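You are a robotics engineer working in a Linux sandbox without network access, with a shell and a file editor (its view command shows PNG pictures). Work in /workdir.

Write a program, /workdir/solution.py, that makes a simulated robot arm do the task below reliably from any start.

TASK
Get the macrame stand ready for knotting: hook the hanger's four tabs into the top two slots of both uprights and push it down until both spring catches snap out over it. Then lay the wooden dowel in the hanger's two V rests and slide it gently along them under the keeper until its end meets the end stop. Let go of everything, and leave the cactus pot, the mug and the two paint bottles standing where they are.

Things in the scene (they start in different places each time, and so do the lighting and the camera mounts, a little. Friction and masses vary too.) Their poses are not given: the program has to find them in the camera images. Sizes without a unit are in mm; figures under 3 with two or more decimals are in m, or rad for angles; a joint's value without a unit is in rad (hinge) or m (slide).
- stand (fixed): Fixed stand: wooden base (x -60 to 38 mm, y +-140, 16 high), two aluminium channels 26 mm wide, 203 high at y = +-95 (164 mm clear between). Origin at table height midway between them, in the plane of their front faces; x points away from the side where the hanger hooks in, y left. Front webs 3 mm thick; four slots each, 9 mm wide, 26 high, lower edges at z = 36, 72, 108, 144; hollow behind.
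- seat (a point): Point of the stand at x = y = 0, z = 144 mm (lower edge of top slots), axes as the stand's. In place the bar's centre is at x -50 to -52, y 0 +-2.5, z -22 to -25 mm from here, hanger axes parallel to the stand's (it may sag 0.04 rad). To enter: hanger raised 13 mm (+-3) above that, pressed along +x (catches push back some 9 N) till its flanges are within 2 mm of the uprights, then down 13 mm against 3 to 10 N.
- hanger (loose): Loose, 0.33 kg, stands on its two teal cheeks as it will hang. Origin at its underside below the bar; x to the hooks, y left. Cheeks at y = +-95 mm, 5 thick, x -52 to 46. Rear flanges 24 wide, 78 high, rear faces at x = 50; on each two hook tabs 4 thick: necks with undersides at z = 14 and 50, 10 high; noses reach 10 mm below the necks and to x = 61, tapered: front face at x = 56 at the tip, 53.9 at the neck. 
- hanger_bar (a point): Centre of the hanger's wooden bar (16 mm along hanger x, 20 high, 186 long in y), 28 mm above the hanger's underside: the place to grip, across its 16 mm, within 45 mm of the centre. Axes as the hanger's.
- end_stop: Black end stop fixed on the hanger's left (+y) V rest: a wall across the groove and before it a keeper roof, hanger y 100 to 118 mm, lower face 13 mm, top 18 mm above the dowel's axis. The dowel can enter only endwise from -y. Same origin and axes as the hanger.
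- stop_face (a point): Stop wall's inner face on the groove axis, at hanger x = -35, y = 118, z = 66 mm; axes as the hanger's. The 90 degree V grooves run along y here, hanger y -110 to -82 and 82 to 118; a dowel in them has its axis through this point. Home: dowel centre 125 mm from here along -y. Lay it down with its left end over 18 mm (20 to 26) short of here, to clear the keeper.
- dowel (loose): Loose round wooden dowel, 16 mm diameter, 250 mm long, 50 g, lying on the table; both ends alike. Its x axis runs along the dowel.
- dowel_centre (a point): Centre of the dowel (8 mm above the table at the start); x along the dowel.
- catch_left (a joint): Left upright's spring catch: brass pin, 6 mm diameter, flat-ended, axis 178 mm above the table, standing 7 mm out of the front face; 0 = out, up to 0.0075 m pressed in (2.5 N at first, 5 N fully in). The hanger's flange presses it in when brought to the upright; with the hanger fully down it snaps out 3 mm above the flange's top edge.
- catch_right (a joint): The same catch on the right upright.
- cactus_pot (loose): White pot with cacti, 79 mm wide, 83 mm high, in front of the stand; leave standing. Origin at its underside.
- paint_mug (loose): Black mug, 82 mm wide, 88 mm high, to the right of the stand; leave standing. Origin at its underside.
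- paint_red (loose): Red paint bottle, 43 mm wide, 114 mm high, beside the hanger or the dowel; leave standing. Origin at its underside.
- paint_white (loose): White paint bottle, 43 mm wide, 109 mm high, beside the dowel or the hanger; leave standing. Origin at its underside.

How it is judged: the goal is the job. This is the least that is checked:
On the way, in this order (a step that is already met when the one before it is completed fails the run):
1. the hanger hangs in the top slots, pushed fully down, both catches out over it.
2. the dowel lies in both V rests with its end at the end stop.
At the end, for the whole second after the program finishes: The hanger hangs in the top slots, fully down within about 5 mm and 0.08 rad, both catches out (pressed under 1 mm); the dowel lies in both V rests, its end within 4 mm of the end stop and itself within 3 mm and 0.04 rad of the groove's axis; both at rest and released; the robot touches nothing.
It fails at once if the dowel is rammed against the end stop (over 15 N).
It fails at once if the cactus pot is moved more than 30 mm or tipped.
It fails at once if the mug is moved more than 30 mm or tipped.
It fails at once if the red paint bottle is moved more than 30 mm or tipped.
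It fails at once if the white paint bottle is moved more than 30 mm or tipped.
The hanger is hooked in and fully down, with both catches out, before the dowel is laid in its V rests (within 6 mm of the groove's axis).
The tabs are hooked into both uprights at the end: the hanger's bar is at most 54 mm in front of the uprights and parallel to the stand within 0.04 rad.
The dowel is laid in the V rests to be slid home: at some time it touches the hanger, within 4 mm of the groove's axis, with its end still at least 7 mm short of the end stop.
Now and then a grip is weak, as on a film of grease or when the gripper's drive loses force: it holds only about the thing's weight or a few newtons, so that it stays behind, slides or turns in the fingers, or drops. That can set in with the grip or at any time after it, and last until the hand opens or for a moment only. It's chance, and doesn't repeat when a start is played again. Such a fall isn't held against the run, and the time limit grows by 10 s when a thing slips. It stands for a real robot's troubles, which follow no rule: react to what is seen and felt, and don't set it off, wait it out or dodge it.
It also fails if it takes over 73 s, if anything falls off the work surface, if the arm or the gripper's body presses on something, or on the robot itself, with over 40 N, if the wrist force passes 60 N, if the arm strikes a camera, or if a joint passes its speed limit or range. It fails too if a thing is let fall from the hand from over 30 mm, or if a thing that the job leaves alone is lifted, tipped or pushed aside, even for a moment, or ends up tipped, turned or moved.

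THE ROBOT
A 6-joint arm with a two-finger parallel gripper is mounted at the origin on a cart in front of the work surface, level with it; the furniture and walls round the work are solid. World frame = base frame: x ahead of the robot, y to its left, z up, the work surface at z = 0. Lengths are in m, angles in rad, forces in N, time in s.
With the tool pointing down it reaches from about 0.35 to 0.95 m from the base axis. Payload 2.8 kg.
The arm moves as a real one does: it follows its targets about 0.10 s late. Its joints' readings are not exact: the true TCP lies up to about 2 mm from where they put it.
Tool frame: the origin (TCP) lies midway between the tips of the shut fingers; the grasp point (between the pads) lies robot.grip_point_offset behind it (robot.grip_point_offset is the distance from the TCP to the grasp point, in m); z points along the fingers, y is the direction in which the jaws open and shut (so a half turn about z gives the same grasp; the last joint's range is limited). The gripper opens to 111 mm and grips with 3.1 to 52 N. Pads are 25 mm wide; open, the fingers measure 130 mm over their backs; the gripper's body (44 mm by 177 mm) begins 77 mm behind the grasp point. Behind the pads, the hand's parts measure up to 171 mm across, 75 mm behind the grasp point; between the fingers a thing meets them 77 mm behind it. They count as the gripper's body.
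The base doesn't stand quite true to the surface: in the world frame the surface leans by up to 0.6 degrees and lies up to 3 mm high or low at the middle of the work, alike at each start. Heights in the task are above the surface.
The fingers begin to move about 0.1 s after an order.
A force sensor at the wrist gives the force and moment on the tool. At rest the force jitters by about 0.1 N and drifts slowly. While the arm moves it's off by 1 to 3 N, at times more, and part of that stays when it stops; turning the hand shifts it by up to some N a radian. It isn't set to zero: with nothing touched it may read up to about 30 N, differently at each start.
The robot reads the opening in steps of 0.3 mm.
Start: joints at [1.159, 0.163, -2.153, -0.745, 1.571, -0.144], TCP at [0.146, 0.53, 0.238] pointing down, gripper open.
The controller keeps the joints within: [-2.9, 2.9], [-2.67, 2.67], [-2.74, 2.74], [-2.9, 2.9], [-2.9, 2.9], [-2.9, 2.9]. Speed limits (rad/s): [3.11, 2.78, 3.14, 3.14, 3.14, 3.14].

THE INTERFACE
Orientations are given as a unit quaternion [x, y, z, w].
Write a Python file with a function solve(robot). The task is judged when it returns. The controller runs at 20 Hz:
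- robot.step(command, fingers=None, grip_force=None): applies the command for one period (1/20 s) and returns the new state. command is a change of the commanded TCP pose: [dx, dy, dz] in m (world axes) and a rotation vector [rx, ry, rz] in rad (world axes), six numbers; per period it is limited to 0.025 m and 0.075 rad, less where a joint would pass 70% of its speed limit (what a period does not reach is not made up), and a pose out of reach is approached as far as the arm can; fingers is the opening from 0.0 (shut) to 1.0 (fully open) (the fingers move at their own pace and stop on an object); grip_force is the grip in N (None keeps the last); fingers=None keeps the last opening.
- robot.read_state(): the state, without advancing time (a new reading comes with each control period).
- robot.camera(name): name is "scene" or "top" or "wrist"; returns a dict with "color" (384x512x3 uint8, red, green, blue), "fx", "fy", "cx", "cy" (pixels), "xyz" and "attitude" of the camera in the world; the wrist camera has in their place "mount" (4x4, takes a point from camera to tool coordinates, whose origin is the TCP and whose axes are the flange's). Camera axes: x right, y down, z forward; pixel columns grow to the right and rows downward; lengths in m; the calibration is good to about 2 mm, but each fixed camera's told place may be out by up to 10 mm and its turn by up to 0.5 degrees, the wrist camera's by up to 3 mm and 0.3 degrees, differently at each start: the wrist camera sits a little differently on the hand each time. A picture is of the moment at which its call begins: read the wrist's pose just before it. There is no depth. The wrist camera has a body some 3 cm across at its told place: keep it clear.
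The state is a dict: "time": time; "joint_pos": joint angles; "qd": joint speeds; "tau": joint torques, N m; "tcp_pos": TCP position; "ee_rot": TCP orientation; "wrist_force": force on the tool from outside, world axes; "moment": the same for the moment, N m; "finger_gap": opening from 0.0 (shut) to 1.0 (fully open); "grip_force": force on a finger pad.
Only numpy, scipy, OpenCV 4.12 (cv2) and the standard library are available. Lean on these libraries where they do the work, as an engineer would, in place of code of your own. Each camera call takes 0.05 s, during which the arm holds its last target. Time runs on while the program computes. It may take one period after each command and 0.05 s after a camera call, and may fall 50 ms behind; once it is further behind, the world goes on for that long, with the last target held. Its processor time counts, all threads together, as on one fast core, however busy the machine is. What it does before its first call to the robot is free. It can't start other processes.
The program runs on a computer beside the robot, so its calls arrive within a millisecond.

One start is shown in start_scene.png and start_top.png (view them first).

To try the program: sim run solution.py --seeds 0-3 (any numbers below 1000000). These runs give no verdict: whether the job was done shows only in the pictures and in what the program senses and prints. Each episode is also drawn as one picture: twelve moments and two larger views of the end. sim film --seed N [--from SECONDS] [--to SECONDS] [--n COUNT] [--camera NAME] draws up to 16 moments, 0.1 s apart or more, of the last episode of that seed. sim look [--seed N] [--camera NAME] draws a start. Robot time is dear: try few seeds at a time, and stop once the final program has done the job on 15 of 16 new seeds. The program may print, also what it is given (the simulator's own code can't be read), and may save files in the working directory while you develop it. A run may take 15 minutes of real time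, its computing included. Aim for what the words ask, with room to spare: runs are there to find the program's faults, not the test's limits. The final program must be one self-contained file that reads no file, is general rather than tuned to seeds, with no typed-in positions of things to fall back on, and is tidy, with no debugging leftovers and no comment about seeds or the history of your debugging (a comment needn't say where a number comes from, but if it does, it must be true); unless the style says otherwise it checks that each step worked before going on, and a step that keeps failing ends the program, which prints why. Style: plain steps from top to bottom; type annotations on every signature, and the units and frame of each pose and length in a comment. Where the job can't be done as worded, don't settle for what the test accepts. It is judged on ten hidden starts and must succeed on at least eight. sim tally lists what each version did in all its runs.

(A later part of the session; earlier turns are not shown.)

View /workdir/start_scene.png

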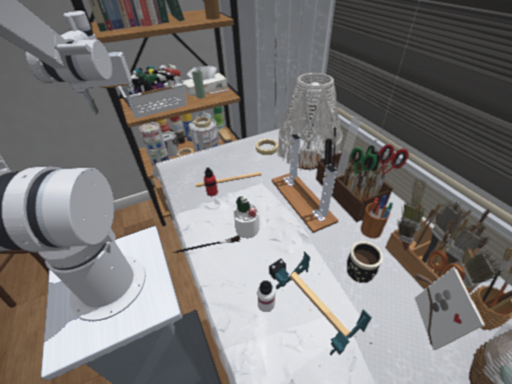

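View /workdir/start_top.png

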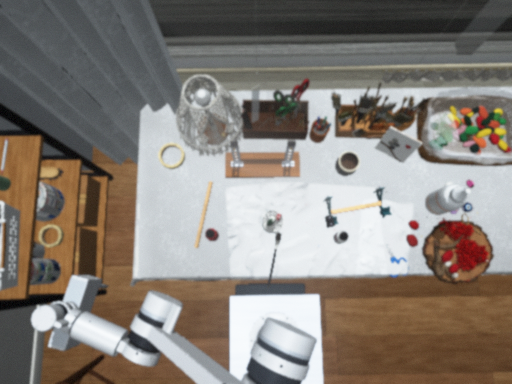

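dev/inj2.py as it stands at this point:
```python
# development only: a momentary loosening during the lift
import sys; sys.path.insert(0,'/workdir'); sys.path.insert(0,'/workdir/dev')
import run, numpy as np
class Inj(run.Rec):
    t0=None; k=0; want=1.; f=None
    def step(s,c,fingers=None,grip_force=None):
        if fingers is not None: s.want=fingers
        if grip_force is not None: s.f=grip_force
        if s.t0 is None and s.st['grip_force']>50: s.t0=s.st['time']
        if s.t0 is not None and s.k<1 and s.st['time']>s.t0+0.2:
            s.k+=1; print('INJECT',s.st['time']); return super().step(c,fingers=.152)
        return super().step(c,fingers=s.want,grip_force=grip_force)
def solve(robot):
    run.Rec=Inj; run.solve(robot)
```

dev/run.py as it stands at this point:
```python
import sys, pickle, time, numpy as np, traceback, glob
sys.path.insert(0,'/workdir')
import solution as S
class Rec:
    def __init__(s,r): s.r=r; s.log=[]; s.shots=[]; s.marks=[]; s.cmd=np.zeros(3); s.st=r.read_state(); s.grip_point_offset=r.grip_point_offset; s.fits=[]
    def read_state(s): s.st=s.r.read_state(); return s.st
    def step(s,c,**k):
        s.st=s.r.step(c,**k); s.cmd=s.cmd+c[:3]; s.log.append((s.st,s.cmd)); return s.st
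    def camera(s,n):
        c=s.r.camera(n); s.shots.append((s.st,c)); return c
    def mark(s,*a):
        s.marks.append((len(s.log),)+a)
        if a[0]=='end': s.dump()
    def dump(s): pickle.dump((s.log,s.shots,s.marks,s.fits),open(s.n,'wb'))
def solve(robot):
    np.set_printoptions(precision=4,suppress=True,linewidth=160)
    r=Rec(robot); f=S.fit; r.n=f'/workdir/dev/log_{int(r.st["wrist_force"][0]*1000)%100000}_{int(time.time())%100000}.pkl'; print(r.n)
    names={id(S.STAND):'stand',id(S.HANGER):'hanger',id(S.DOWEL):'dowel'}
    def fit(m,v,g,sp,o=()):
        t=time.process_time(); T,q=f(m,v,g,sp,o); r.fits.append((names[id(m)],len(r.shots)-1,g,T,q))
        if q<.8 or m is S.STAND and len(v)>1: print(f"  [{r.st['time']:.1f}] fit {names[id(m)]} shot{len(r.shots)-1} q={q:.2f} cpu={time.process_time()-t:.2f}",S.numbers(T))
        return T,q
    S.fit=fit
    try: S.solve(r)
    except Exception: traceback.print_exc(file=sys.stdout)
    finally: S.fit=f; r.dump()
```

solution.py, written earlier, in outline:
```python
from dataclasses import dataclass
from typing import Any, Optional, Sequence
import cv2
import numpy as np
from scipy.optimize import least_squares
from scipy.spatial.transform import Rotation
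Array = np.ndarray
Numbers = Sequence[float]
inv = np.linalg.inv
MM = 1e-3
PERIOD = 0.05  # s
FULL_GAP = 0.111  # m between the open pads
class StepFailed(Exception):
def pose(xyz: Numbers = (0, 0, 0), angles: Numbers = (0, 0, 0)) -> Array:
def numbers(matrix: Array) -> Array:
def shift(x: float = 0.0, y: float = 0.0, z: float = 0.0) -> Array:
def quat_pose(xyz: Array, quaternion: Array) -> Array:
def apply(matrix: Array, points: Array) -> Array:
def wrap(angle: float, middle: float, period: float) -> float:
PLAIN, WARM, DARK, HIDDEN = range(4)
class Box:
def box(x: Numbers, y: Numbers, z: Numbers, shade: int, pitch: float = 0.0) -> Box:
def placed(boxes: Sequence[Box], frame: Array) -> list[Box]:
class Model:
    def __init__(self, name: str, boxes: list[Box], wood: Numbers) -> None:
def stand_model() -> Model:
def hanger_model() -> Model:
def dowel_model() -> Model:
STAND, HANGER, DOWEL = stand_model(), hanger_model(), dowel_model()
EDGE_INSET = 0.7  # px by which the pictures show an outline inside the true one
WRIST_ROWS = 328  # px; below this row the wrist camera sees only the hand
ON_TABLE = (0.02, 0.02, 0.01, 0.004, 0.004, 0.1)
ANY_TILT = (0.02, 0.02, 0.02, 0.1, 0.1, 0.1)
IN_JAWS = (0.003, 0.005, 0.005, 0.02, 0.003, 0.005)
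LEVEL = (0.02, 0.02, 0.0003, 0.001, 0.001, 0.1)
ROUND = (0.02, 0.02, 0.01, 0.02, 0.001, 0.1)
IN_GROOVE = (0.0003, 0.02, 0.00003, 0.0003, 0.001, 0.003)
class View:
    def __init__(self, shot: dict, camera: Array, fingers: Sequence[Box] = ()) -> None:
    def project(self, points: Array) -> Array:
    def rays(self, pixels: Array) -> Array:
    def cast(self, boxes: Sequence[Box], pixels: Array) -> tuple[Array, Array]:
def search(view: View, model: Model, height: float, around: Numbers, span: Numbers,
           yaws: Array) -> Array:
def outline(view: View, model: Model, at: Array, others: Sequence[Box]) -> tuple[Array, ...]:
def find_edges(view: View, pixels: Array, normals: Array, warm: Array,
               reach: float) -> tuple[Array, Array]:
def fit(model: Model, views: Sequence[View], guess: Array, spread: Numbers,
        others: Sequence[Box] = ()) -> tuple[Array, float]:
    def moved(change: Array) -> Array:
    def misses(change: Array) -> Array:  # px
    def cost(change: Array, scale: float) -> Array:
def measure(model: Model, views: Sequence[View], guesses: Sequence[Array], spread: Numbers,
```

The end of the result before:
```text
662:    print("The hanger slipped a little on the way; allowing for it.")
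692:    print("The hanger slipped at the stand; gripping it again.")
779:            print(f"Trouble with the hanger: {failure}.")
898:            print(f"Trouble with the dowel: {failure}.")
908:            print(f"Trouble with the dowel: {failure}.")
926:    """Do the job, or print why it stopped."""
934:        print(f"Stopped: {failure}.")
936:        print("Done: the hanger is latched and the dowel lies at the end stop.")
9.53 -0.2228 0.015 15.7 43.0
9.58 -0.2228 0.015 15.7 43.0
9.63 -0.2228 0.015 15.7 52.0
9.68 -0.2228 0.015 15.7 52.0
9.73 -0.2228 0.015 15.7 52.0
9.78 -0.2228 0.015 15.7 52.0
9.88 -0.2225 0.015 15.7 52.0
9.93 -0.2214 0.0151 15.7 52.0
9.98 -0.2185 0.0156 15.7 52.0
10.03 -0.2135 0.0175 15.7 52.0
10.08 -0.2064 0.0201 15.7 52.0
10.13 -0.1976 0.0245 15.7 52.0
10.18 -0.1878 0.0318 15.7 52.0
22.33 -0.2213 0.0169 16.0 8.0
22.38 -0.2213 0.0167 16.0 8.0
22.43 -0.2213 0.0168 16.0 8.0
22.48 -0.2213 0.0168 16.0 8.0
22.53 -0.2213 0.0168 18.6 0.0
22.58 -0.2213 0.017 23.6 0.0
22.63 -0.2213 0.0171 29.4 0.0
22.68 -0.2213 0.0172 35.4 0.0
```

```bash
cd /workdir && sed -i 's/s.t0+0.2:/s.t0+0.24:/' dev/inj2.py && sim run dev/inj2.py --seeds 19-20
```

```text
seed 19: ran (44.94 s, 0.54 s of it while the program computed)
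  peaks (forces smoothed over 0.04 s; joint_speed as a share of its limit): {'wrist_N': 33.24, 'joint_speed': 0.41}
  printed:
    /workdir/dev/log_93307_21569.pkl
      [4.8] fit stand shot3 q=0.91 cpu=0.12 [ 0.6095 -0.0011  0.0004  0.0113  0.0105  0.073 ]
    INJECT 9.9083
    The hanger slipped a little on the way; allowing for it.
    Done: the hanger is latched and the dowel lies at the end stop.
seed 20: ran (44.63 s, 0.57 s of it while the program computed)
  peaks (forces smoothed over 0.04 s; joint_speed as a share of its limit): {'wrist_N': 31.16, 'joint_speed': 0.4}
  printed:
    /workdir/dev/log_17814_21569.pkl
      [4.8] fit stand shot3 q=0.94 cpu=0.13 [0.6192 0.0018 0.0018 0.0057 0.0117 0.085 ]
    INJECT 9.875
      [18.7] fit hanger shot8 q=0.80 cpu=0.08 [ 0.5686 -0.0026  0.097   0.0054  0.0222  0.0829]
    Done: the hanger is latched and the dowel lies at the end stop.
seed 19 drawn, picture: /workdir/pics/film_34_19.png
seed 20 drawn, picture: /workdir/pics/film_34_20.png
2 run
```

```bash
cd /workdir && sed -n 500,720p solution.py
```

```bash
cd /workdir && md5sum solution.py && sim run solution.py --seeds 100-103
```

```text
    def look_from_top(self) -> View:
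        """A picture from the fixed camera over the table."""
        shot = self.robot.camera("top")
        return View(shot, quat_pose(shot["xyz"], shot["attitude"]))


# ---------------------------------------------------------------- the job

ATTEMPTS = 3
WORK_MIDDLE, WORK_SPAN = (0.52, 0.0), (0.22, 0.50)  # world x, y of the table within reach, m
TRAVEL = 0.24  # world z at which the fingertips clear the uprights, m
JAWS_CLEAR = 0.044  # finger gap for reaching round the bar or the dowel, m
FIRM = 52.0  # grip on the hanger, N
SEATED = shift(-0.050, 0, 0.094)  # hanger fully down, stand frame
RAISED = 0.014  # height of the hanger over SEATED at which its tabs enter the slots, m
HOOKS = shift(0.050, 0, 0.040)  # middle of the flanges' rear faces, hanger frame
HOME = shift(-0.035, -0.007, 0.066)  # dowel at the end stop, hanger frame
LAID = HOME @ shift(y=-0.024)  # dowel clear of the keeper, hanger frame


@dataclass
class Scene:
    """What the survey found, in the world frame."""

    stand: Array  # pose
    obstacles: Array  # world points, m
    top_error: Array  # world translation from what the top camera sees to what the wrist's sees
    parked: Array  # pose of the hand that leaves the top camera's view free

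    def stand_boxes(self) -> list[Box]:
        """The stand's boxes in the world frame."""
        return placed(STAND.boxes, self.stand)

    def is_near(self, thing: Array) -> bool:
        """Whether a pose is above or below the place of the hooked hanger."""
        return bool(np.linalg.norm(self.seat_error(thing)[:2]) < 0.07)

    def seat_error(self, hanger: Array) -> Array:
        """x, y, z (m) and roll, pitch, yaw (rad) of the hooks from their seat; stand axes."""
        return numbers(inv(self.stand @ SEATED @ HOOKS) @ hanger @ HOOKS)

    def off_seat(self, xyz: Numbers, angles: Numbers = (0, 0, 0)) -> Array:
        """The hanger pose that has this seat_error."""
        return self.stand @ SEATED @ HOOKS @ pose(xyz, angles) @ inv(HOOKS)


def search_near(view: View, model: Model, rough: Array) -> Array:
    """Improve a rough pose with a wrist view."""
    at = numbers(rough)
    return search(view, model, at[2], at[:2], (0.06, 0.06), at[5] + np.arange(-0.3, 0.31, 0.03))


def under_hand(arm: Arm, height: float) -> Array:
    """Level pose below the hand at a world z (m): where a thing that it lost should be."""
    x, y, _, _, _, yaw = numbers(arm.target)
    return pose((x, y, height), (0, 0, yaw))


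def rise(arm: Arm) -> None:
    """Lift the empty hand straight up to travel height."""
    arm.move(shift(z=max(TRAVEL - arm.target[2, 3], 0.0)) @ arm.target, speed=0.25)


def survey(arm: Arm) -> tuple[Scene, Array, Array]:
    """Measure the stand; returns the scene and rough poses of the hanger and the dowel."""
    parked, top = arm.target, arm.look_from_top()
    facing_away = np.arange(-0.8, 0.81, 0.04)  # world yaws
    rough = search(top, STAND, 0.0, WORK_MIDDLE, WORK_SPAN, facing_away)
    hanger = search(top, HANGER, 0.0, WORK_MIDDLE, WORK_SPAN, facing_away)
    dowel = search(top, DOWEL, 0.008, WORK_MIDDLE, WORK_SPAN, np.arange(0, np.pi, 0.04))

    views = [arm.look_from(rough @ shift(-0.07, 0, 0.28))]
    stand = measure(STAND, views, [search_near(views[0], STAND, rough)], ON_TABLE)
    views.append(arm.look_from(stand @ shift(-0.075, -0.01, 0.21)))
    views.append(arm.look_from(stand @ shift(-0.065, 0, 0.15)))
    stand = measure(STAND, views, [stand], ANY_TILT)
    arm.move(stand @ shift(-0.12, 0, 0.2))

    error = shift(*(stand - rough)[:2, 3])
    scene = Scene(stand, apply(error, find_obstacles(top)), error, parked)
    return scene, error @ hanger, error @ dowel


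def look_for(arm: Arm, scene: Scene, model: Model, height: float) -> Array:
    """Rough pose of a thing that has gone astray, from the top camera; height: its world z, m."""
    rise(arm)
    arm.move(scene.parked, speed=0.45)
    yaws = np.arange(-np.pi / 2, np.pi / 2, 0.04)
    rough = search(arm.look_from_top(), model, height, WORK_MIDDLE, WORK_SPAN, yaws)
    return scene.top_error @ rough


# ---- the hanger

def locate_hanger(arm: Arm, scene: Scene, rough: Array) -> Array:
    """Pose of the hanger standing near a rough pose."""
    arm.jaws(0.08)
    view = arm.look_from(rough @ shift(z=0.17))
    guess = search_near(view, HANGER, rough)
    return measure(HANGER, [view], [guess], ANY_TILT, scene.stand_boxes())


def see_held(arm: Arm, scene: Scene, held: Array) -> Array:
    """Pose of the gripped hanger in the hand frame, given the last known one."""
    view = arm.look()
    slips = [pose((0, 0, z), (roll, 0, 0)) for roll in (0, 0.08, -0.08)
             for z in (0, 0.008, -0.008, 0.016)]
    guesses = [arm.hand() @ slip @ held for slip in slips]
    return inv(arm.hand()) @ measure(HANGER, [view], guesses, IN_JAWS, scene.stand_boxes())


def grip_hanger(arm: Arm, scene: Scene, hanger: Array) -> Array:
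    """Grip the middle of the bar; returns the hanger's pose in the hand frame."""
    arm.jaws(JAWS_CLEAR)
    arm.move(hanger @ shift(z=0.13), hanger @ shift(z=0.07), speed=0.25)
    arm.move(hanger @ shift(z=0.011), speed=0.12)
    arm.tare()
    arm.grip(HANGER.name, FIRM)
    expected = inv(arm.hand()) @ hanger
    held = numbers(see_held(arm, scene, expected))
    held[3] = numbers(expected)[3]  # the view of the whole hanger gives the better roll
    return pose(held[:3], held[3:])


def carry_route(scene: Scene, start: Array) -> list[Array]:
    """Hanger poses from above its place on the table to in front of the uprights."""
    x, y = numbers(inv(scene.stand) @ start)[:2]
    return [shift(z=0.145) @ start,
            scene.stand @ shift(min(x, -0.105), 0.8 * y, 0.145),
            scene.stand @ shift(-0.105, 0, 0.135)]


def back_out(arm: Arm, scene: Scene, held: Array) -> bool:
    """Draw the hanger clear of the uprights; False if its hooks hold it there."""
    travel = scene.seat_error(arm.target @ held)[0] + 0.02  # m
    return travel <= 0 or not arm.creep(arm.target @ shift(x=-travel), 0.02, 12)


def put_back(arm: Arm, scene: Scene, start: Array, held: Array) -> None:
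    """Carry the hanger back to where it stood and let go, so as to grip it afresh."""
    arm.jaws(0.0, FIRM)
    arm.move(*[p @ inv(held) for p in reversed(carry_route(scene, start))], speed=0.3)
    arm.move(shift(z=0.035) @ start @ inv(held), speed=0.2)
    arm.jaws(0.0, 8)  # lets a hanger that sits askew slide level as it lands
    arm.move(start @ inv(held), speed=0.05)
    arm.release(JAWS_CLEAR)


def slipped(before: Array, after: Array) -> bool:
    """Whether two poses of the hanger in the hand frame differ by more than the camera's error."""
    change = numbers(inv(before) @ after)
    return bool(np.linalg.norm(change[:3]) > 2.5 * MM or np.linalg.norm(change[3:]) > 0.02)


def check_carried(arm: Arm, scene: Scene, held: Array) -> Array:
    """Pose of the carried hanger in the hand frame; a small slip that has ended is allowed for."""
    seen = see_held(arm, scene, held)
    change = numbers(inv(held) @ seen)
    if not arm.grip_is_sound() or np.linalg.norm(change[:3]) > 0.008 or abs(change[3]) > 0.06:
        raise StepFailed("the hanger slipped too far on the way")
    if not slipped(held, seen):
        return held
    print("The hanger slipped a little on the way; allowing for it.")
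    return seen


def enter_slots(arm: Arm, scene: Scene, held: Array) -> None:
    """Put the tabs through the slots until the flanges press the catches in."""
    for y, z in np.array([(0, 0), (0, 2.5), (0, -2.5), (2.2, 0), (-2.2, 0)]) * MM:
        def hand_at(x: float) -> Array:  # x: m from the uprights' faces to the flanges
            return scene.off_seat((x, y, RAISED + z), (0, -0.006, 0)) @ inv(held)

        arm.move(hand_at(-0.030), speed=0.12)
        arm.wait(0.15)
        arm.tare()
        if slipped(held, see_held(arm, scene, held)) or not arm.grip_is_sound():
            raise StepFailed("the hanger slipped in the fingers")
        if not arm.creep(hand_at(-0.015), 0.014, 14):
            arm.creep(hand_at(0.004), 0.007, 14)
        if scene.seat_error(arm.hand() @ held)[0] > -0.005:
            return
    raise StepFailed("the tabs do not enter the slots")


def press_in(arm: Arm, scene: Scene, held: Array) -> None:
    """Level a hanger whose tabs are in the slots and press its flanges onto the uprights."""
    y, z = scene.seat_error(arm.target @ held)[1:3]
    arm.creep(scene.off_seat((0.004, y, z + 0.001)) @ inv(held), 0.006, 14)


def regrip(arm: Arm, scene: Scene, held: Array) -> Array:
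    """Renew the grip while the near finger keeps the tabs in the slots; returns the new held."""
    print("The hanger slipped at the stand; gripping it again.")
    arm.release(arm.gap() + 0.005)
    arm.grip(HANGER.name, FIRM)
    return see_held(arm, scene, held)


def push_down(arm: Arm, scene: Scene, held: Array) -> None:
    """Push the entered hanger down onto its seat, and let go once it is seen to be there."""
    for _ in range(ATTEMPTS + 1):
        if not arm.grip_is_sound():
            held = regrip(arm, scene, held)
            press_in(arm, scene, held)

        # Ease off the uprights and descend. Pitching on the way spares the wrist joint from
        # turning round and sticking, which would jam the flanges against the uprights.
        at = scene.seat_error(arm.target @ held)
        for drop in (0.003, max(at[2], 0.0) + 0.004):  # m
            goal = scene.off_seat(at[:3] + (-0.0006, 0, -drop), at[3:] + (0, 1.4 * drop, 0))
            if arm.creep(goal @ inv(held), 0.007, 17):
                break

        if not arm.grip_is_sound():
            continue
        before, held = held, see_held(arm, scene, held)
        if scene.seat_error(arm.hand() @ held)[2] < 0.0018:
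            arm.release(JAWS_CLEAR)
            return
        if slipped(before, held):
            held = regrip(arm, scene, held)
```

```text
0dcf0c7484ef04f6edb4bcbe01d200d4  solution.py
seed 100: ran (46.33 s, 0.53 s of it while the program computed)
  peaks (forces smoothed over 0.04 s; joint_speed as a share of its limit): {'wrist_N': 28.51, 'joint_speed': 0.42}
  printed:
    Done: the hanger is latched and the dowel lies at the end stop.
seed 101: ran (47.68 s, 0.53 s of it while the program computed)
  peaks (forces smoothed over 0.04 s; joint_speed as a share of its limit): {'wrist_N': 32.57, 'joint_speed': 0.38}
  printed:
    Done: the hanger is latched and the dowel lies at the end stop.
seed 102: ran (44.81 s, 0.66 s of it while the program computed)
  peaks (forces smoothed over 0.04 s; joint_speed as a share of its limit): {'wrist_N': 24.56, 'joint_speed': 0.39}
  printed:
    Done: the hanger is latched and the dowel lies at the end stop.
seed 103: ran (47.23 s, 0.88 s of it while the program computed)
  peaks (forces smoothed over 0.04 s; joint_speed as a share of its limit): {'wrist_N': 37.43, 'joint_speed': 0.41}
  printed:
    The hanger slipped at the stand; gripping it again.
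    Trouble with the hanger: the hanger jams as the fingers close.
    Done: the hanger is latched and the dowel lies at the end stop.
seed 100 drawn, picture: /workdir/pics/film_38_100.png
seed 101 drawn, picture: /workdir/pics/film_38_101.png
seed 102 drawn, picture: /workdir/pics/film_38_102.png
seed 103 drawn, picture: /workdir/pics/film_38_103.png
4 run
```

View /workdir/pics/film_38_103.png

```bash
cd /workdir && sim film --seed 103 --from 15.5 --to 23 --n 16 --camera wrist; sim tally | tail -3
```

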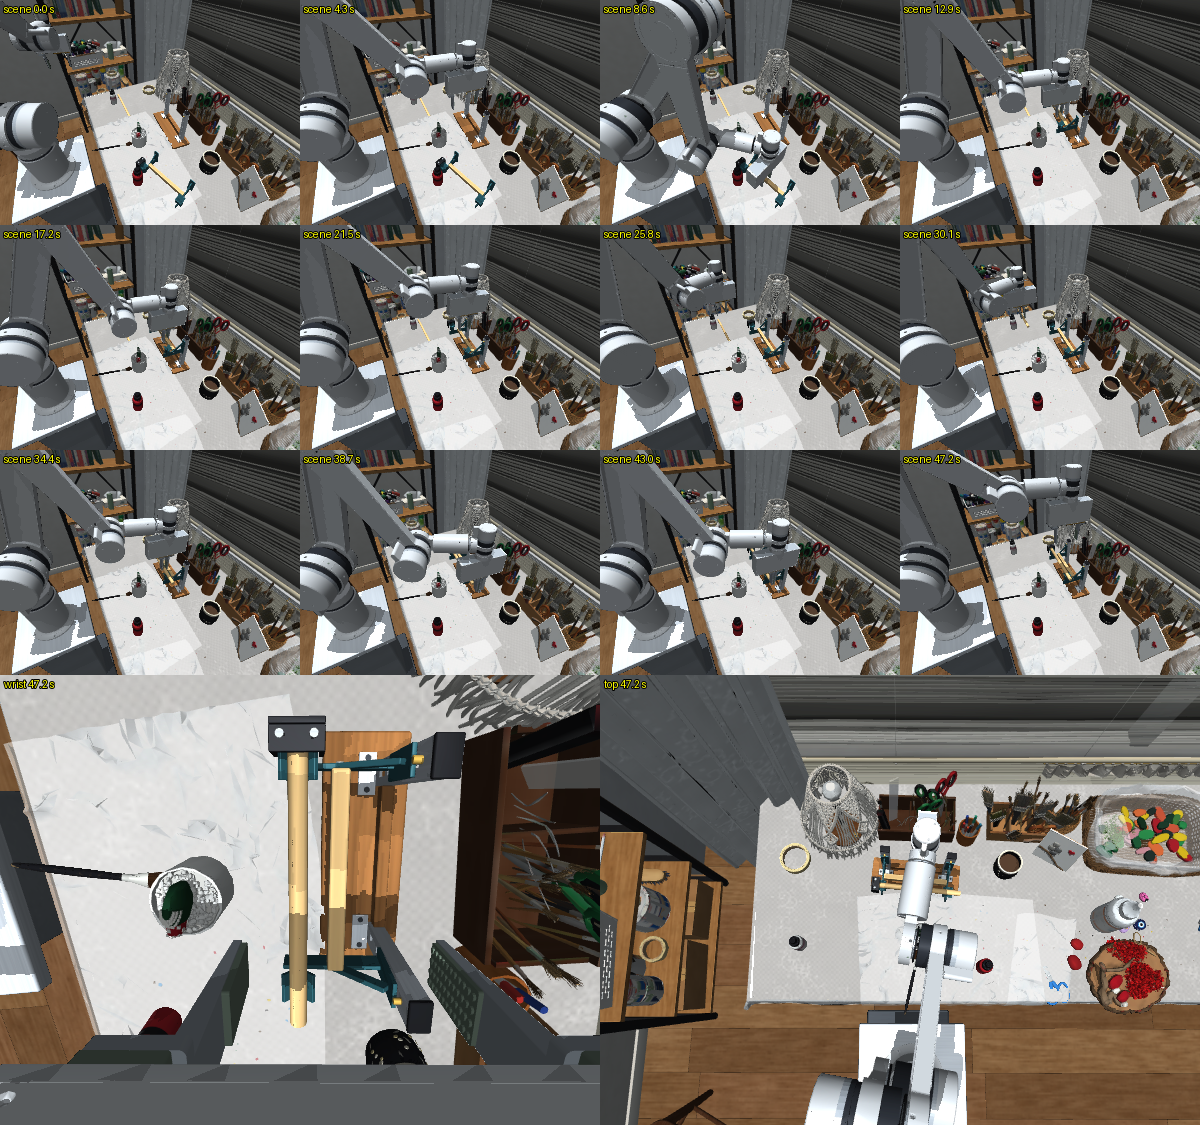

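```text
picture: /workdir/pics/part_4_103.png
version 9, dev/inj.py: 9 runs, on seeds 14-18; peak wrist force 67 N, highest fall 170 mm, largest shift of a thing to be left alone 0 mm
version 10, dev/inj2.py: 2 runs, on seeds 19-20; peak wrist force 33 N, highest fall 0 mm, largest shift of a thing to be left alone 0 mm
version 11, solution.py as it stands: 4 runs, on seeds 100-103; peak wrist force 37 N, highest fall 0 mm, largest shift of a thing to be left alone 0 mm
```

View /workdir/pics/part_4_103.png

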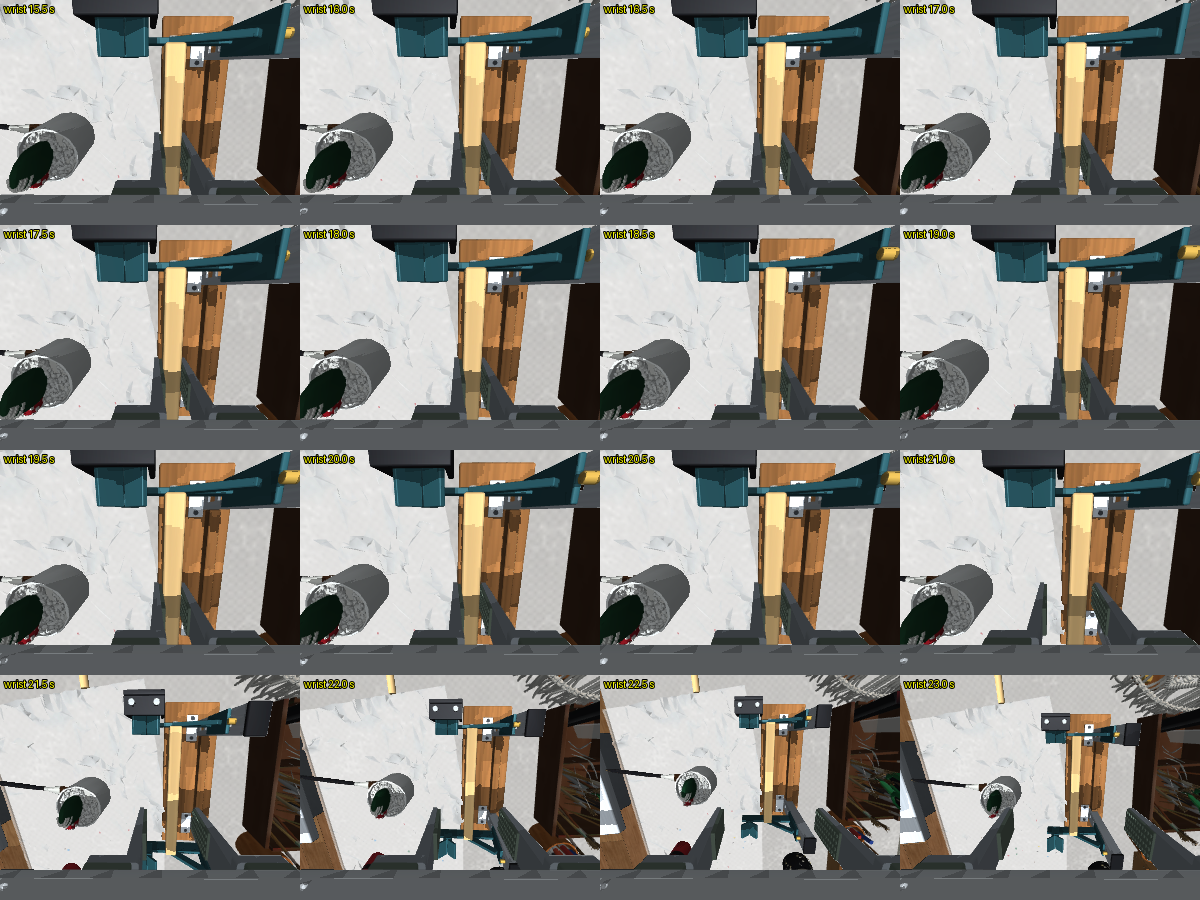

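```bash
cd /workdir && sim run dev/run.py --seeds 103 && python3 - <<'E'
import pickle,glob,os,numpy as np
np.set_printoptions(precision=4,suppress=True,linewidth=160)
f=max(glob.glob('dev/log_*.pkl'),key=os.path.getmtime)
log,shots,marks,fits=pickle.load(open(f,'rb'))
z=log[0][0]['wrist_force']
for st,c in log[::2]:
    if 16<st['time']<21.5: print(round(st['time'],2),st['tcp_pos'],round(st['finger_gap']*111,1),round(st['grip_force'],1),(st['wrist_force']-z).round(1))
import sys; sys.path.insert(0,'.')
import solution as S
stand=fits[1][3]; sc=S.Scene(stand,None,None,None)
for n,i,g,T,q in fits:
    if n=='hanger':
        st=shots[i][0]; H=S.quat_pose(st['tcp_pos'],st['ee_rot'])@S.inv(S.TOOL_IN_HAND)
        print(i,round(st['time'],1),round(q,2),S.numbers(S.inv(H)@T),sc.seat_error(T))
E
```

```bash
cd /workdir && sim run solution.py --seeds 104-107
```

```text
seed 103: ran (47.23 s, 0.92 s of it while the program computed)
  peaks (forces smoothed over 0.04 s; joint_speed as a share of its limit): {'wrist_N': 37.69, 'joint_speed': 0.41}
  printed:
    /workdir/dev/log_3843_21844.pkl
      [4.7] fit stand shot3 q=0.91 cpu=0.11 [ 0.6209 -0.0134  0.0004  0.0062  0.0105 -0.1021]
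      [19.0] fit hanger shot8 q=0.69 cpu=0.07 [ 0.5698 -0.009   0.0959  0.0035  0.0236 -0.1036]
      [19.0] fit hanger shot8 q=0.68 cpu=0.08 [ 0.5698 -0.009   0.096   0.003   0.0236 -0.1036]
      [19.0] fit hanger shot8 q=0.70 cpu=0.07 [ 0.5698 -0.0089  0.0959  0.0039  0.0236 -0.1037]
      [19.0] fit hanger shot8 q=0.68 cpu=0.07 [ 0.5703 -0.0093  0.0995  0.0006  0.0229 -0.1018]
      [19.0] fit hanger shot8 q=0.71 cpu=0.07 [ 0.5697 -0.0088  0.0957  0.0061  0.0243 -0.1038]
      [19.0] fit hanger shot8 q=0.69 cpu=0.07 [ 0.5699 -0.0089  0.096   0.0051  0.0235 -0.1035]
      [19.0] fit hanger shot8 q=0.72 cpu=0.08 [ 0.5697 -0.0088  0.0956  0.0064  0.0243 -0.1039]
      [19.0] fit hanger shot8 q=0.72 cpu=0.07 [ 0.5706 -0.0092  0.0988  0.0032  0.0233 -0.1009]
      [19.0] fit hanger shot8 q=0.68 cpu=0.08 [ 0.5698 -0.0091  0.0962  0.001   0.0229 -0.1033]
      [19.0] fit hanger shot8 q=0.69 cpu=0.08 [ 0.5698 -0.0092  0.0963  0.0003  0.0229 -0.1032]
      [19.0] fit hanger shot8 q=0.68 cpu=0.07 [ 0.5698 -0.0091  0.0961  0.0014  0.0232 -0.1034]
      [19.0] fit hanger shot8 q=0.58 cpu=0.07 [ 0.5696 -0.0102  0.1037 -0.016   0.0251 -0.1021]
    The hanger slipped at the stand; gripping it again.
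    Trouble with the hanger: the hanger jams as the fingers close.
    Done: the hanger is latched and the dowel lies at the end stop.
seed 103 drawn, picture: /workdir/pics/film_39_103.png
1 run
16.03 [ 0.5674 -0.0083  0.1222] 15.7 52.1 [-6.5  1.8 -1. ]
16.13 [ 0.5681 -0.0084  0.1221] 15.7 52.1 [-7.3  2.6 -0.8]
16.23 [ 0.5687 -0.0085  0.1221] 15.7 52.1 [-7.5  2.9 -0.4]
16.33 [ 0.5694 -0.0086  0.1221] 15.7 52.1 [-7.7  3.4 -0.1]
16.43 [ 0.57   -0.0087  0.122 ] 15.7 52.1 [-8.4  3.9  0. ]
16.53 [ 0.5707 -0.0086  0.122 ] 15.7 52.1 [-9.1 -0.3  0.3]
16.63 [ 0.5711 -0.0086  0.1218] 15.7 52.2 [-19.2   1.7   8.2]
16.73 [ 0.571  -0.0085  0.1216] 15.7 52.2 [-21.    0.7   9.3]
16.83 [ 0.571  -0.0085  0.1216] 15.7 52.2 [-20.8   0.7   9.6]
16.93 [ 0.571  -0.0085  0.1215] 15.7 52.2 [-18.7   1.    8.6]
17.03 [ 0.5708 -0.0084  0.1206] 15.7 52.2 [-9.   0.6  2.4]
17.13 [ 0.5705 -0.0084  0.1196] 15.7 52.2 [-8.9  1.   2.5]
17.23 [ 0.5703 -0.0084  0.1189] 15.7 52.2 [-8.8  0.7  2.4]
17.33 [ 0.57   -0.0083  0.1182] 15.7 52.2 [-8.6  0.8  2.2]
17.43 [ 0.5698 -0.0083  0.1173] 15.7 52.2 [-8.9  0.9  2.2]
17.53 [ 0.5703 -0.0084  0.1169] 15.7 52.2 [-9.   1.2  2.9]
17.63 [ 0.5702 -0.0084  0.1162] 15.7 52.2 [-8.8  0.9  2.6]
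17.73 [ 0.5702 -0.0083  0.1155] 15.7 52.2 [-8.7  1.2  2.7]
17.83 [ 0.5701 -0.0083  0.1148] 15.7 52.2 [-8.9  1.2  2.9]
17.93 [ 0.5701 -0.0083  0.1141] 15.7 52.2 [-8.9  1.3  2.5]
18.03 [ 0.57   -0.0083  0.1134] 15.7 52.2 [-8.8  1.4  2.5]
18.13 [ 0.5699 -0.0083  0.1126] 15.7 52.1 [-4.3  0.5 -3. ]
18.23 [ 0.5703 -0.0084  0.112 ] 15.7 52.0 [-1.2  0.2 -2.5]
18.33 [ 0.5702 -0.0083  0.1112] 15.7 52.0 [-1.3  0.1 -2.4]
18.43 [ 0.5701 -0.0085  0.1105] 15.7 52.0 [-1.2  0.3 -2.3]
18.53 [ 0.5701 -0.0086  0.1099] 15.7 52.0 [-1.8  0.6 -0.7]
18.63 [ 0.5703 -0.0087  0.1094] 15.7 52.1 [-5.8  1.7  2.3]
18.73 [ 0.5705 -0.0087  0.1091] 15.7 52.1 [-8.2  1.5  7.8]
18.83 [ 0.5707 -0.0087  0.1089] 15.7 52.2 [-11.    2.1   9.4]
18.93 [ 0.5709 -0.0088  0.1084] 15.7 52.1 [-17.    2.7  17.8]
19.51 [ 0.5708 -0.0087  0.1082] 15.7 52.1 [-20.3   0.3  20. ]
19.61 [ 0.571  -0.0087  0.1082] 18.3 0.2 [-0.   0.2  0.4]
19.71 [ 0.5715 -0.0088  0.1085] 20.4 0.0 [ 0.3  0.1 -0.1]
19.81 [ 0.5712 -0.0088  0.1083] 18.1 12.7 [-25.7   2.5  13.3]
19.91 [ 0.5711 -0.0088  0.1082] 17.8 15.6 [-31.4   3.1  14.5]
20.01 [ 0.5711 -0.0087  0.1082] 17.8 15.6 [-31.2   3.2  14.5]
20.11 [ 0.5711 -0.0087  0.1082] 17.8 15.6 [-31.4   3.1  14.5]
20.21 [ 0.5702 -0.0086  0.1077] 16.5 15.4 [-16.7  -0.1  19.4]
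20.31 [ 0.5701 -0.0086  0.1079] 16.5 15.7 [ 2.5 -2.   5.6]
20.41 [ 0.5699 -0.0086  0.1083] 16.2 15.8 [13.6 -3.1  2.7]
20.51 [ 0.5696 -0.0085  0.109 ] 16.0 15.9 [12.9 -3.2  0.1]
20.61 [ 0.5693 -0.0084  0.1088] 18.9 0.2 [ 0.5  0.3 -1. ]
20.71 [ 0.5684 -0.0083  0.1082] 29.4 0.0 [ 0.6  0.1 -0. ]
20.81 [ 0.5665 -0.008   0.1072] 40.6 0.0 [ 0.3 -0.1 -0.3]
20.91 [ 0.5656 -0.0079  0.1077] 43.5 0.0 [ 0.2  0.1 -0.3]
21.01 [ 0.5647 -0.0077  0.1084] 44.0 0.0 [ 0.1  0.  -0.3]
21.11 [ 0.5623 -0.0073  0.1116] 44.0 0.0 [ 0.6  0.2 -0.8]
21.21 [ 0.558  -0.0067  0.1227] 44.0 0.0 [-0.1 -0.4 -1.9]
21.31 [ 0.5583 -0.0067  0.1461] 44.0 0.0 [ 0.6 -0.3 -1.2]
21.41 [ 0.5598 -0.0069  0.1738] 44.0 0.0 [ 0.4 -0.4 -0.3]
4 6.9 0.98 [ 0.0006 -0.002  -0.1655 -0.0062 -0.0027 -0.0119] [-0.1223 -0.2537 -0.0918 -0.0072 -0.0073  0.4504]
5 9.7 0.84 [-0.0002  0.0001 -0.0133  0.0021 -0.0018 -0.0034] [-0.1226 -0.2538 -0.0933 -0.0035 -0.0094  0.4459]
6 12.3 0.85 [-0.0002  0.0001 -0.0132  0.002  -0.0038 -0.005 ] [-0.0552 -0.0007  0.0426  0.0044 -0.0046  0.0019]
7 13.3 0.82 [-0.     -0.0002 -0.013  -0.0011 -0.0047 -0.0047] [-0.0304 -0.      0.0129  0.0021 -0.0053 -0.0013]
8 19.0 0.69 [-0.0007 -0.0004 -0.0123 -0.0052 -0.0041 -0.0051] [-0.0018 -0.0002  0.0004 -0.0027  0.0131 -0.0016]
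8 19.0 0.68 [-0.0007 -0.0005 -0.0122 -0.0057 -0.0041 -0.005 ] [-0.0018 -0.0002  0.0004 -0.0032  0.0131 -0.0016]
8 19.0 0.7 [-0.0007 -0.0004 -0.0124 -0.0048 -0.0041 -0.0051] [-0.0018 -0.0002  0.0003 -0.0022  0.0131 -0.0017]
8 19.0 0.68 [-0.0002 -0.0006 -0.0087 -0.0081 -0.0049 -0.0032] [-0.0013 -0.0002  0.004  -0.0056  0.0124  0.0002]
8 19.0 0.71 [-0.0007 -0.0003 -0.0126 -0.0026 -0.0034 -0.0053] [-0.0018 -0.0002  0.0001 -0.0001  0.0138 -0.0019]
8 19.0 0.69 [-0.0006 -0.0004 -0.0122 -0.0036 -0.0042 -0.005 ] [-0.0017 -0.0002  0.0004 -0.001   0.013  -0.0015]
8 19.0 0.72 [-0.0007 -0.0003 -0.0126 -0.0023 -0.0035 -0.0054] [-0.0018 -0.0002  0.      0.0002  0.0138 -0.0019]
8 19.0 0.72 [ 0.0001 -0.0005 -0.0095 -0.0056 -0.0044 -0.0024] [-0.001  -0.0001  0.0032 -0.003   0.0128  0.0011]
8 19.0 0.68 [-0.0006 -0.0006 -0.0121 -0.0077 -0.0048 -0.0047] [-0.0017 -0.0002  0.0006 -0.0051  0.0124 -0.0012]
8 19.0 0.69 [-0.0006 -0.0006 -0.012  -0.0083 -0.0048 -0.0046] [-0.0017 -0.0002  0.0007 -0.0058  0.0124 -0.0012]
8 19.0 0.68 [-0.0006 -0.0006 -0.0121 -0.0073 -0.0046 -0.0048] [-0.0018 -0.0002  0.0006 -0.0047  0.0127 -0.0014]
8 19.0 0.58 [-0.0009 -0.0016 -0.0045 -0.0247 -0.0026 -0.0036] [-0.0019 -0.0005  0.0081 -0.0222  0.0147 -0.0002]
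9 22.6 0.94 [ 0.0169  0.009  -0.1877 -0.0019 -0.032  -0.0005] [-0.002   0.0004  0.0025 -0.0001 -0.0354  0.0003]
14 45.8 0.95 [ 0.0179  0.011  -0.1849 -0.0041 -0.0373  0.0017] [-0.0019  0.0004  0.0024 -0.0028 -0.0355 -0.0002]
```

```text
seed 104: ran (51.51 s, 0.51 s of it while the program computed)
  peaks (forces smoothed over 0.04 s; joint_speed as a share of its limit): {'wrist_N': 31.65, 'joint_speed': 0.42}
  printed:
    Trouble with the hanger: the hanger is not between the fingers.
    Done: the hanger is latched and the dowel lies at the end stop.
seed 105: ran (34.37 s, 0.87 s of it while the program computed)
  peaks (forces smoothed over 0.04 s; joint_speed as a share of its limit): {'wrist_N': 39.38, 'joint_speed': 0.39}
  printed:
    Trouble with the hanger: the hanger is not between the fingers.
    The hanger slipped at the stand; gripping it again.
    Trouble with the hanger: the hanger jams as the fingers close.
    Trouble with the hanger: the hanger jams as the fingers close.
    Stopped: the hanger is not latched after 3 attempts.
seed 106: ran (45.51 s, 0.51 s of it while the program computed)
  peaks (forces smoothed over 0.04 s; joint_speed as a share of its limit): {'wrist_N': 32.44, 'joint_speed': 0.36}
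  printed:
    Done: the hanger is latched and the dowel lies at the end stop.
seed 107: ran (44.98 s, 0.47 s of it while the program computed)
  peaks (forces smoothed over 0.04 s; joint_speed as a share of its limit): {'wrist_N': 29.83, 'joint_speed': 0.31}
  printed:
    Done: the hanger is latched and the dowel lies at the end stop.
seed 104 drawn, picture: /workdir/pics/film_43_104.png
seed 105 drawn, picture: /workdir/pics/film_43_105.png
seed 106 drawn, picture: /workdir/pics/film_43_106.png
seed 107 drawn, picture: /workdir/pics/film_43_107.png
4 run
```

View /workdir/pics/film_43_105.png

```bash
cd /workdir && sim film --seed 105 --from 20 --to 34.3 --n 16 --camera wrist;  sim film --seed 105 --from 9 --to 20 --n 16 --camera wrist; sim tally | tail -2; cat dev/ov.py
```

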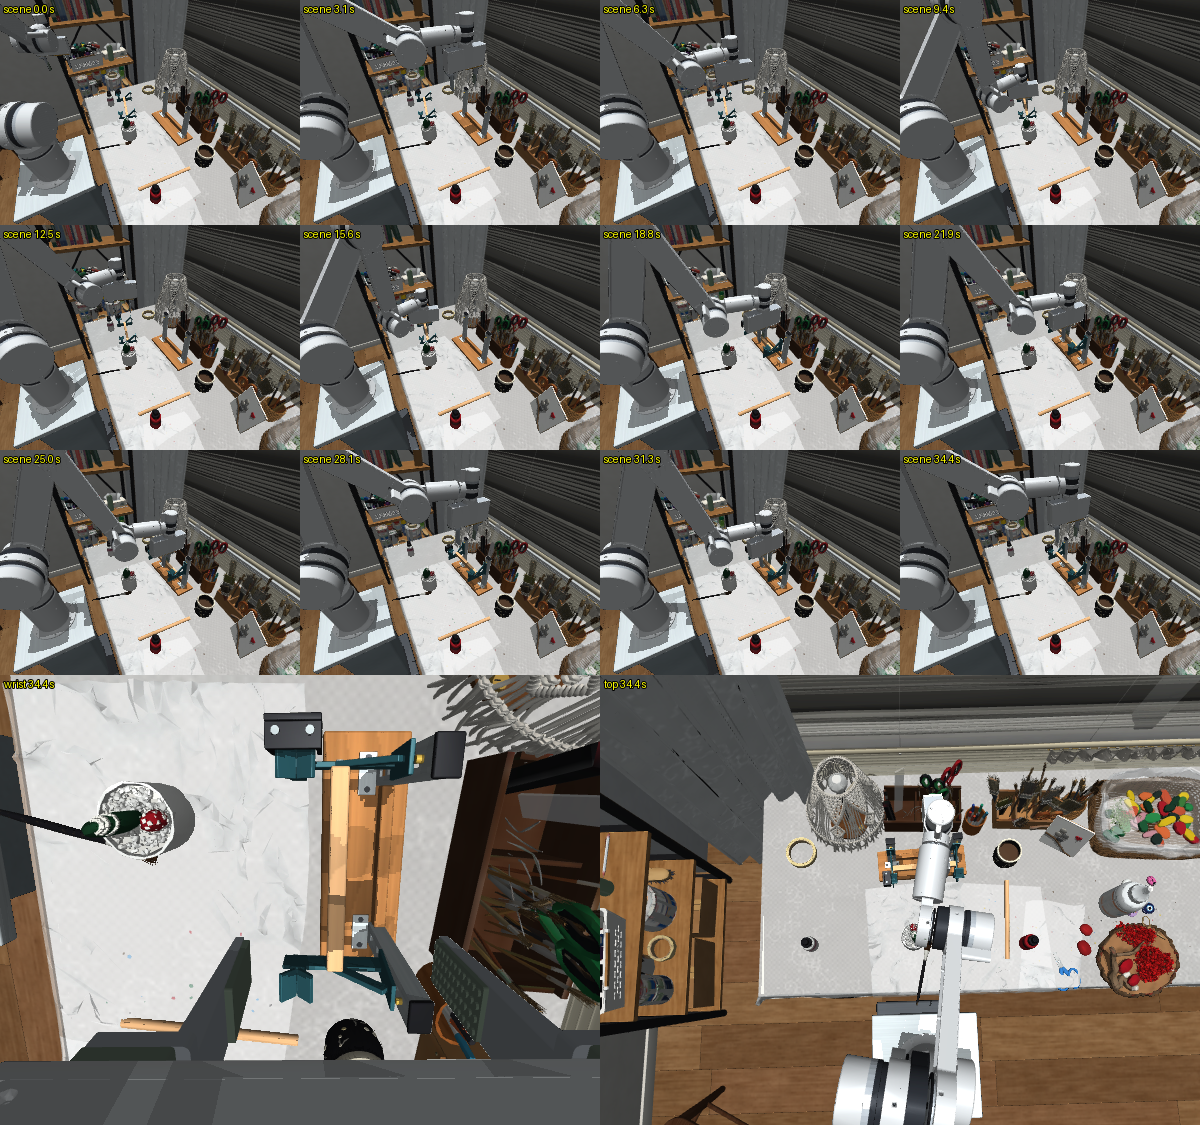

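```text
picture: /workdir/pics/part_5_105.png
picture: /workdir/pics/part_6_105.png
version 10, dev/inj2.py: 2 runs, on seeds 19-20; peak wrist force 33 N, highest fall 0 mm, largest shift of a thing to be left alone 0 mm
version 11, solution.py as it stands: 8 runs, on seeds 100-107; peak wrist force 39 N, highest fall 0 mm, largest shift of a thing to be left alone 0 mm
import sys,glob,os; sys.path.insert(0,'..')
from u import *; from solution import *
import solution as S
M=dict(stand=STAND,hanger=HANGER,dowel=DOWEL)
class Fake:
    def __init__(s,st,c): s.st,s.c=st,c
    def read_state(s): return s.st
    def camera(s,n): return s.c
def view(sh): return Arm(Fake(*sh)).look()
def draw(v,items,f=3):
    im=cv2.resize((255*(v.rgb[...,::-1]/255)**.7).astype('uint8'),None,fx=f,fy=f,interpolation=cv2.INTER_CUBIC)
    for m,T in items:
        p,n,w=outline(v,m,T,[]); px=v.project(apply(T,p))+EDGE_INSET*n
        for q,c in zip(px,w): cv2.circle(im,tuple(((q+.5)*f*16-8).astype(int)),18,(255,0,0) if c else (0,0,255),-1,cv2.LINE_AA,4)
    return im
if __name__=='__main__':
    log,shots,marks,fits=pickle.load(open(sys.argv[1],'rb')); f=float(sys.argv[2]); ims=[]
    for i in map(int,sys.argv[3:]):
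        v=view(shots[i]); ims.append(draw(v,[(M[n],T) for n,k,g,T,q in fits if k==i],f)[:int(340*f)])
    n=1 if f>2 else 2 if f>1 else 3
    while len(ims)%n: ims.append(ims[0]*0)
    cv2.imwrite('m.png',np.vstack([np.hstack(ims[i:i+n]) for i in range(0,len(ims),n)]))
```

View /workdir/pics/part_5_105.png

```bash
cd /workdir/dev && python3 ov.py log_3843_21844.pkl 2 5 7 8 9
```

View /workdir/dev/m.png

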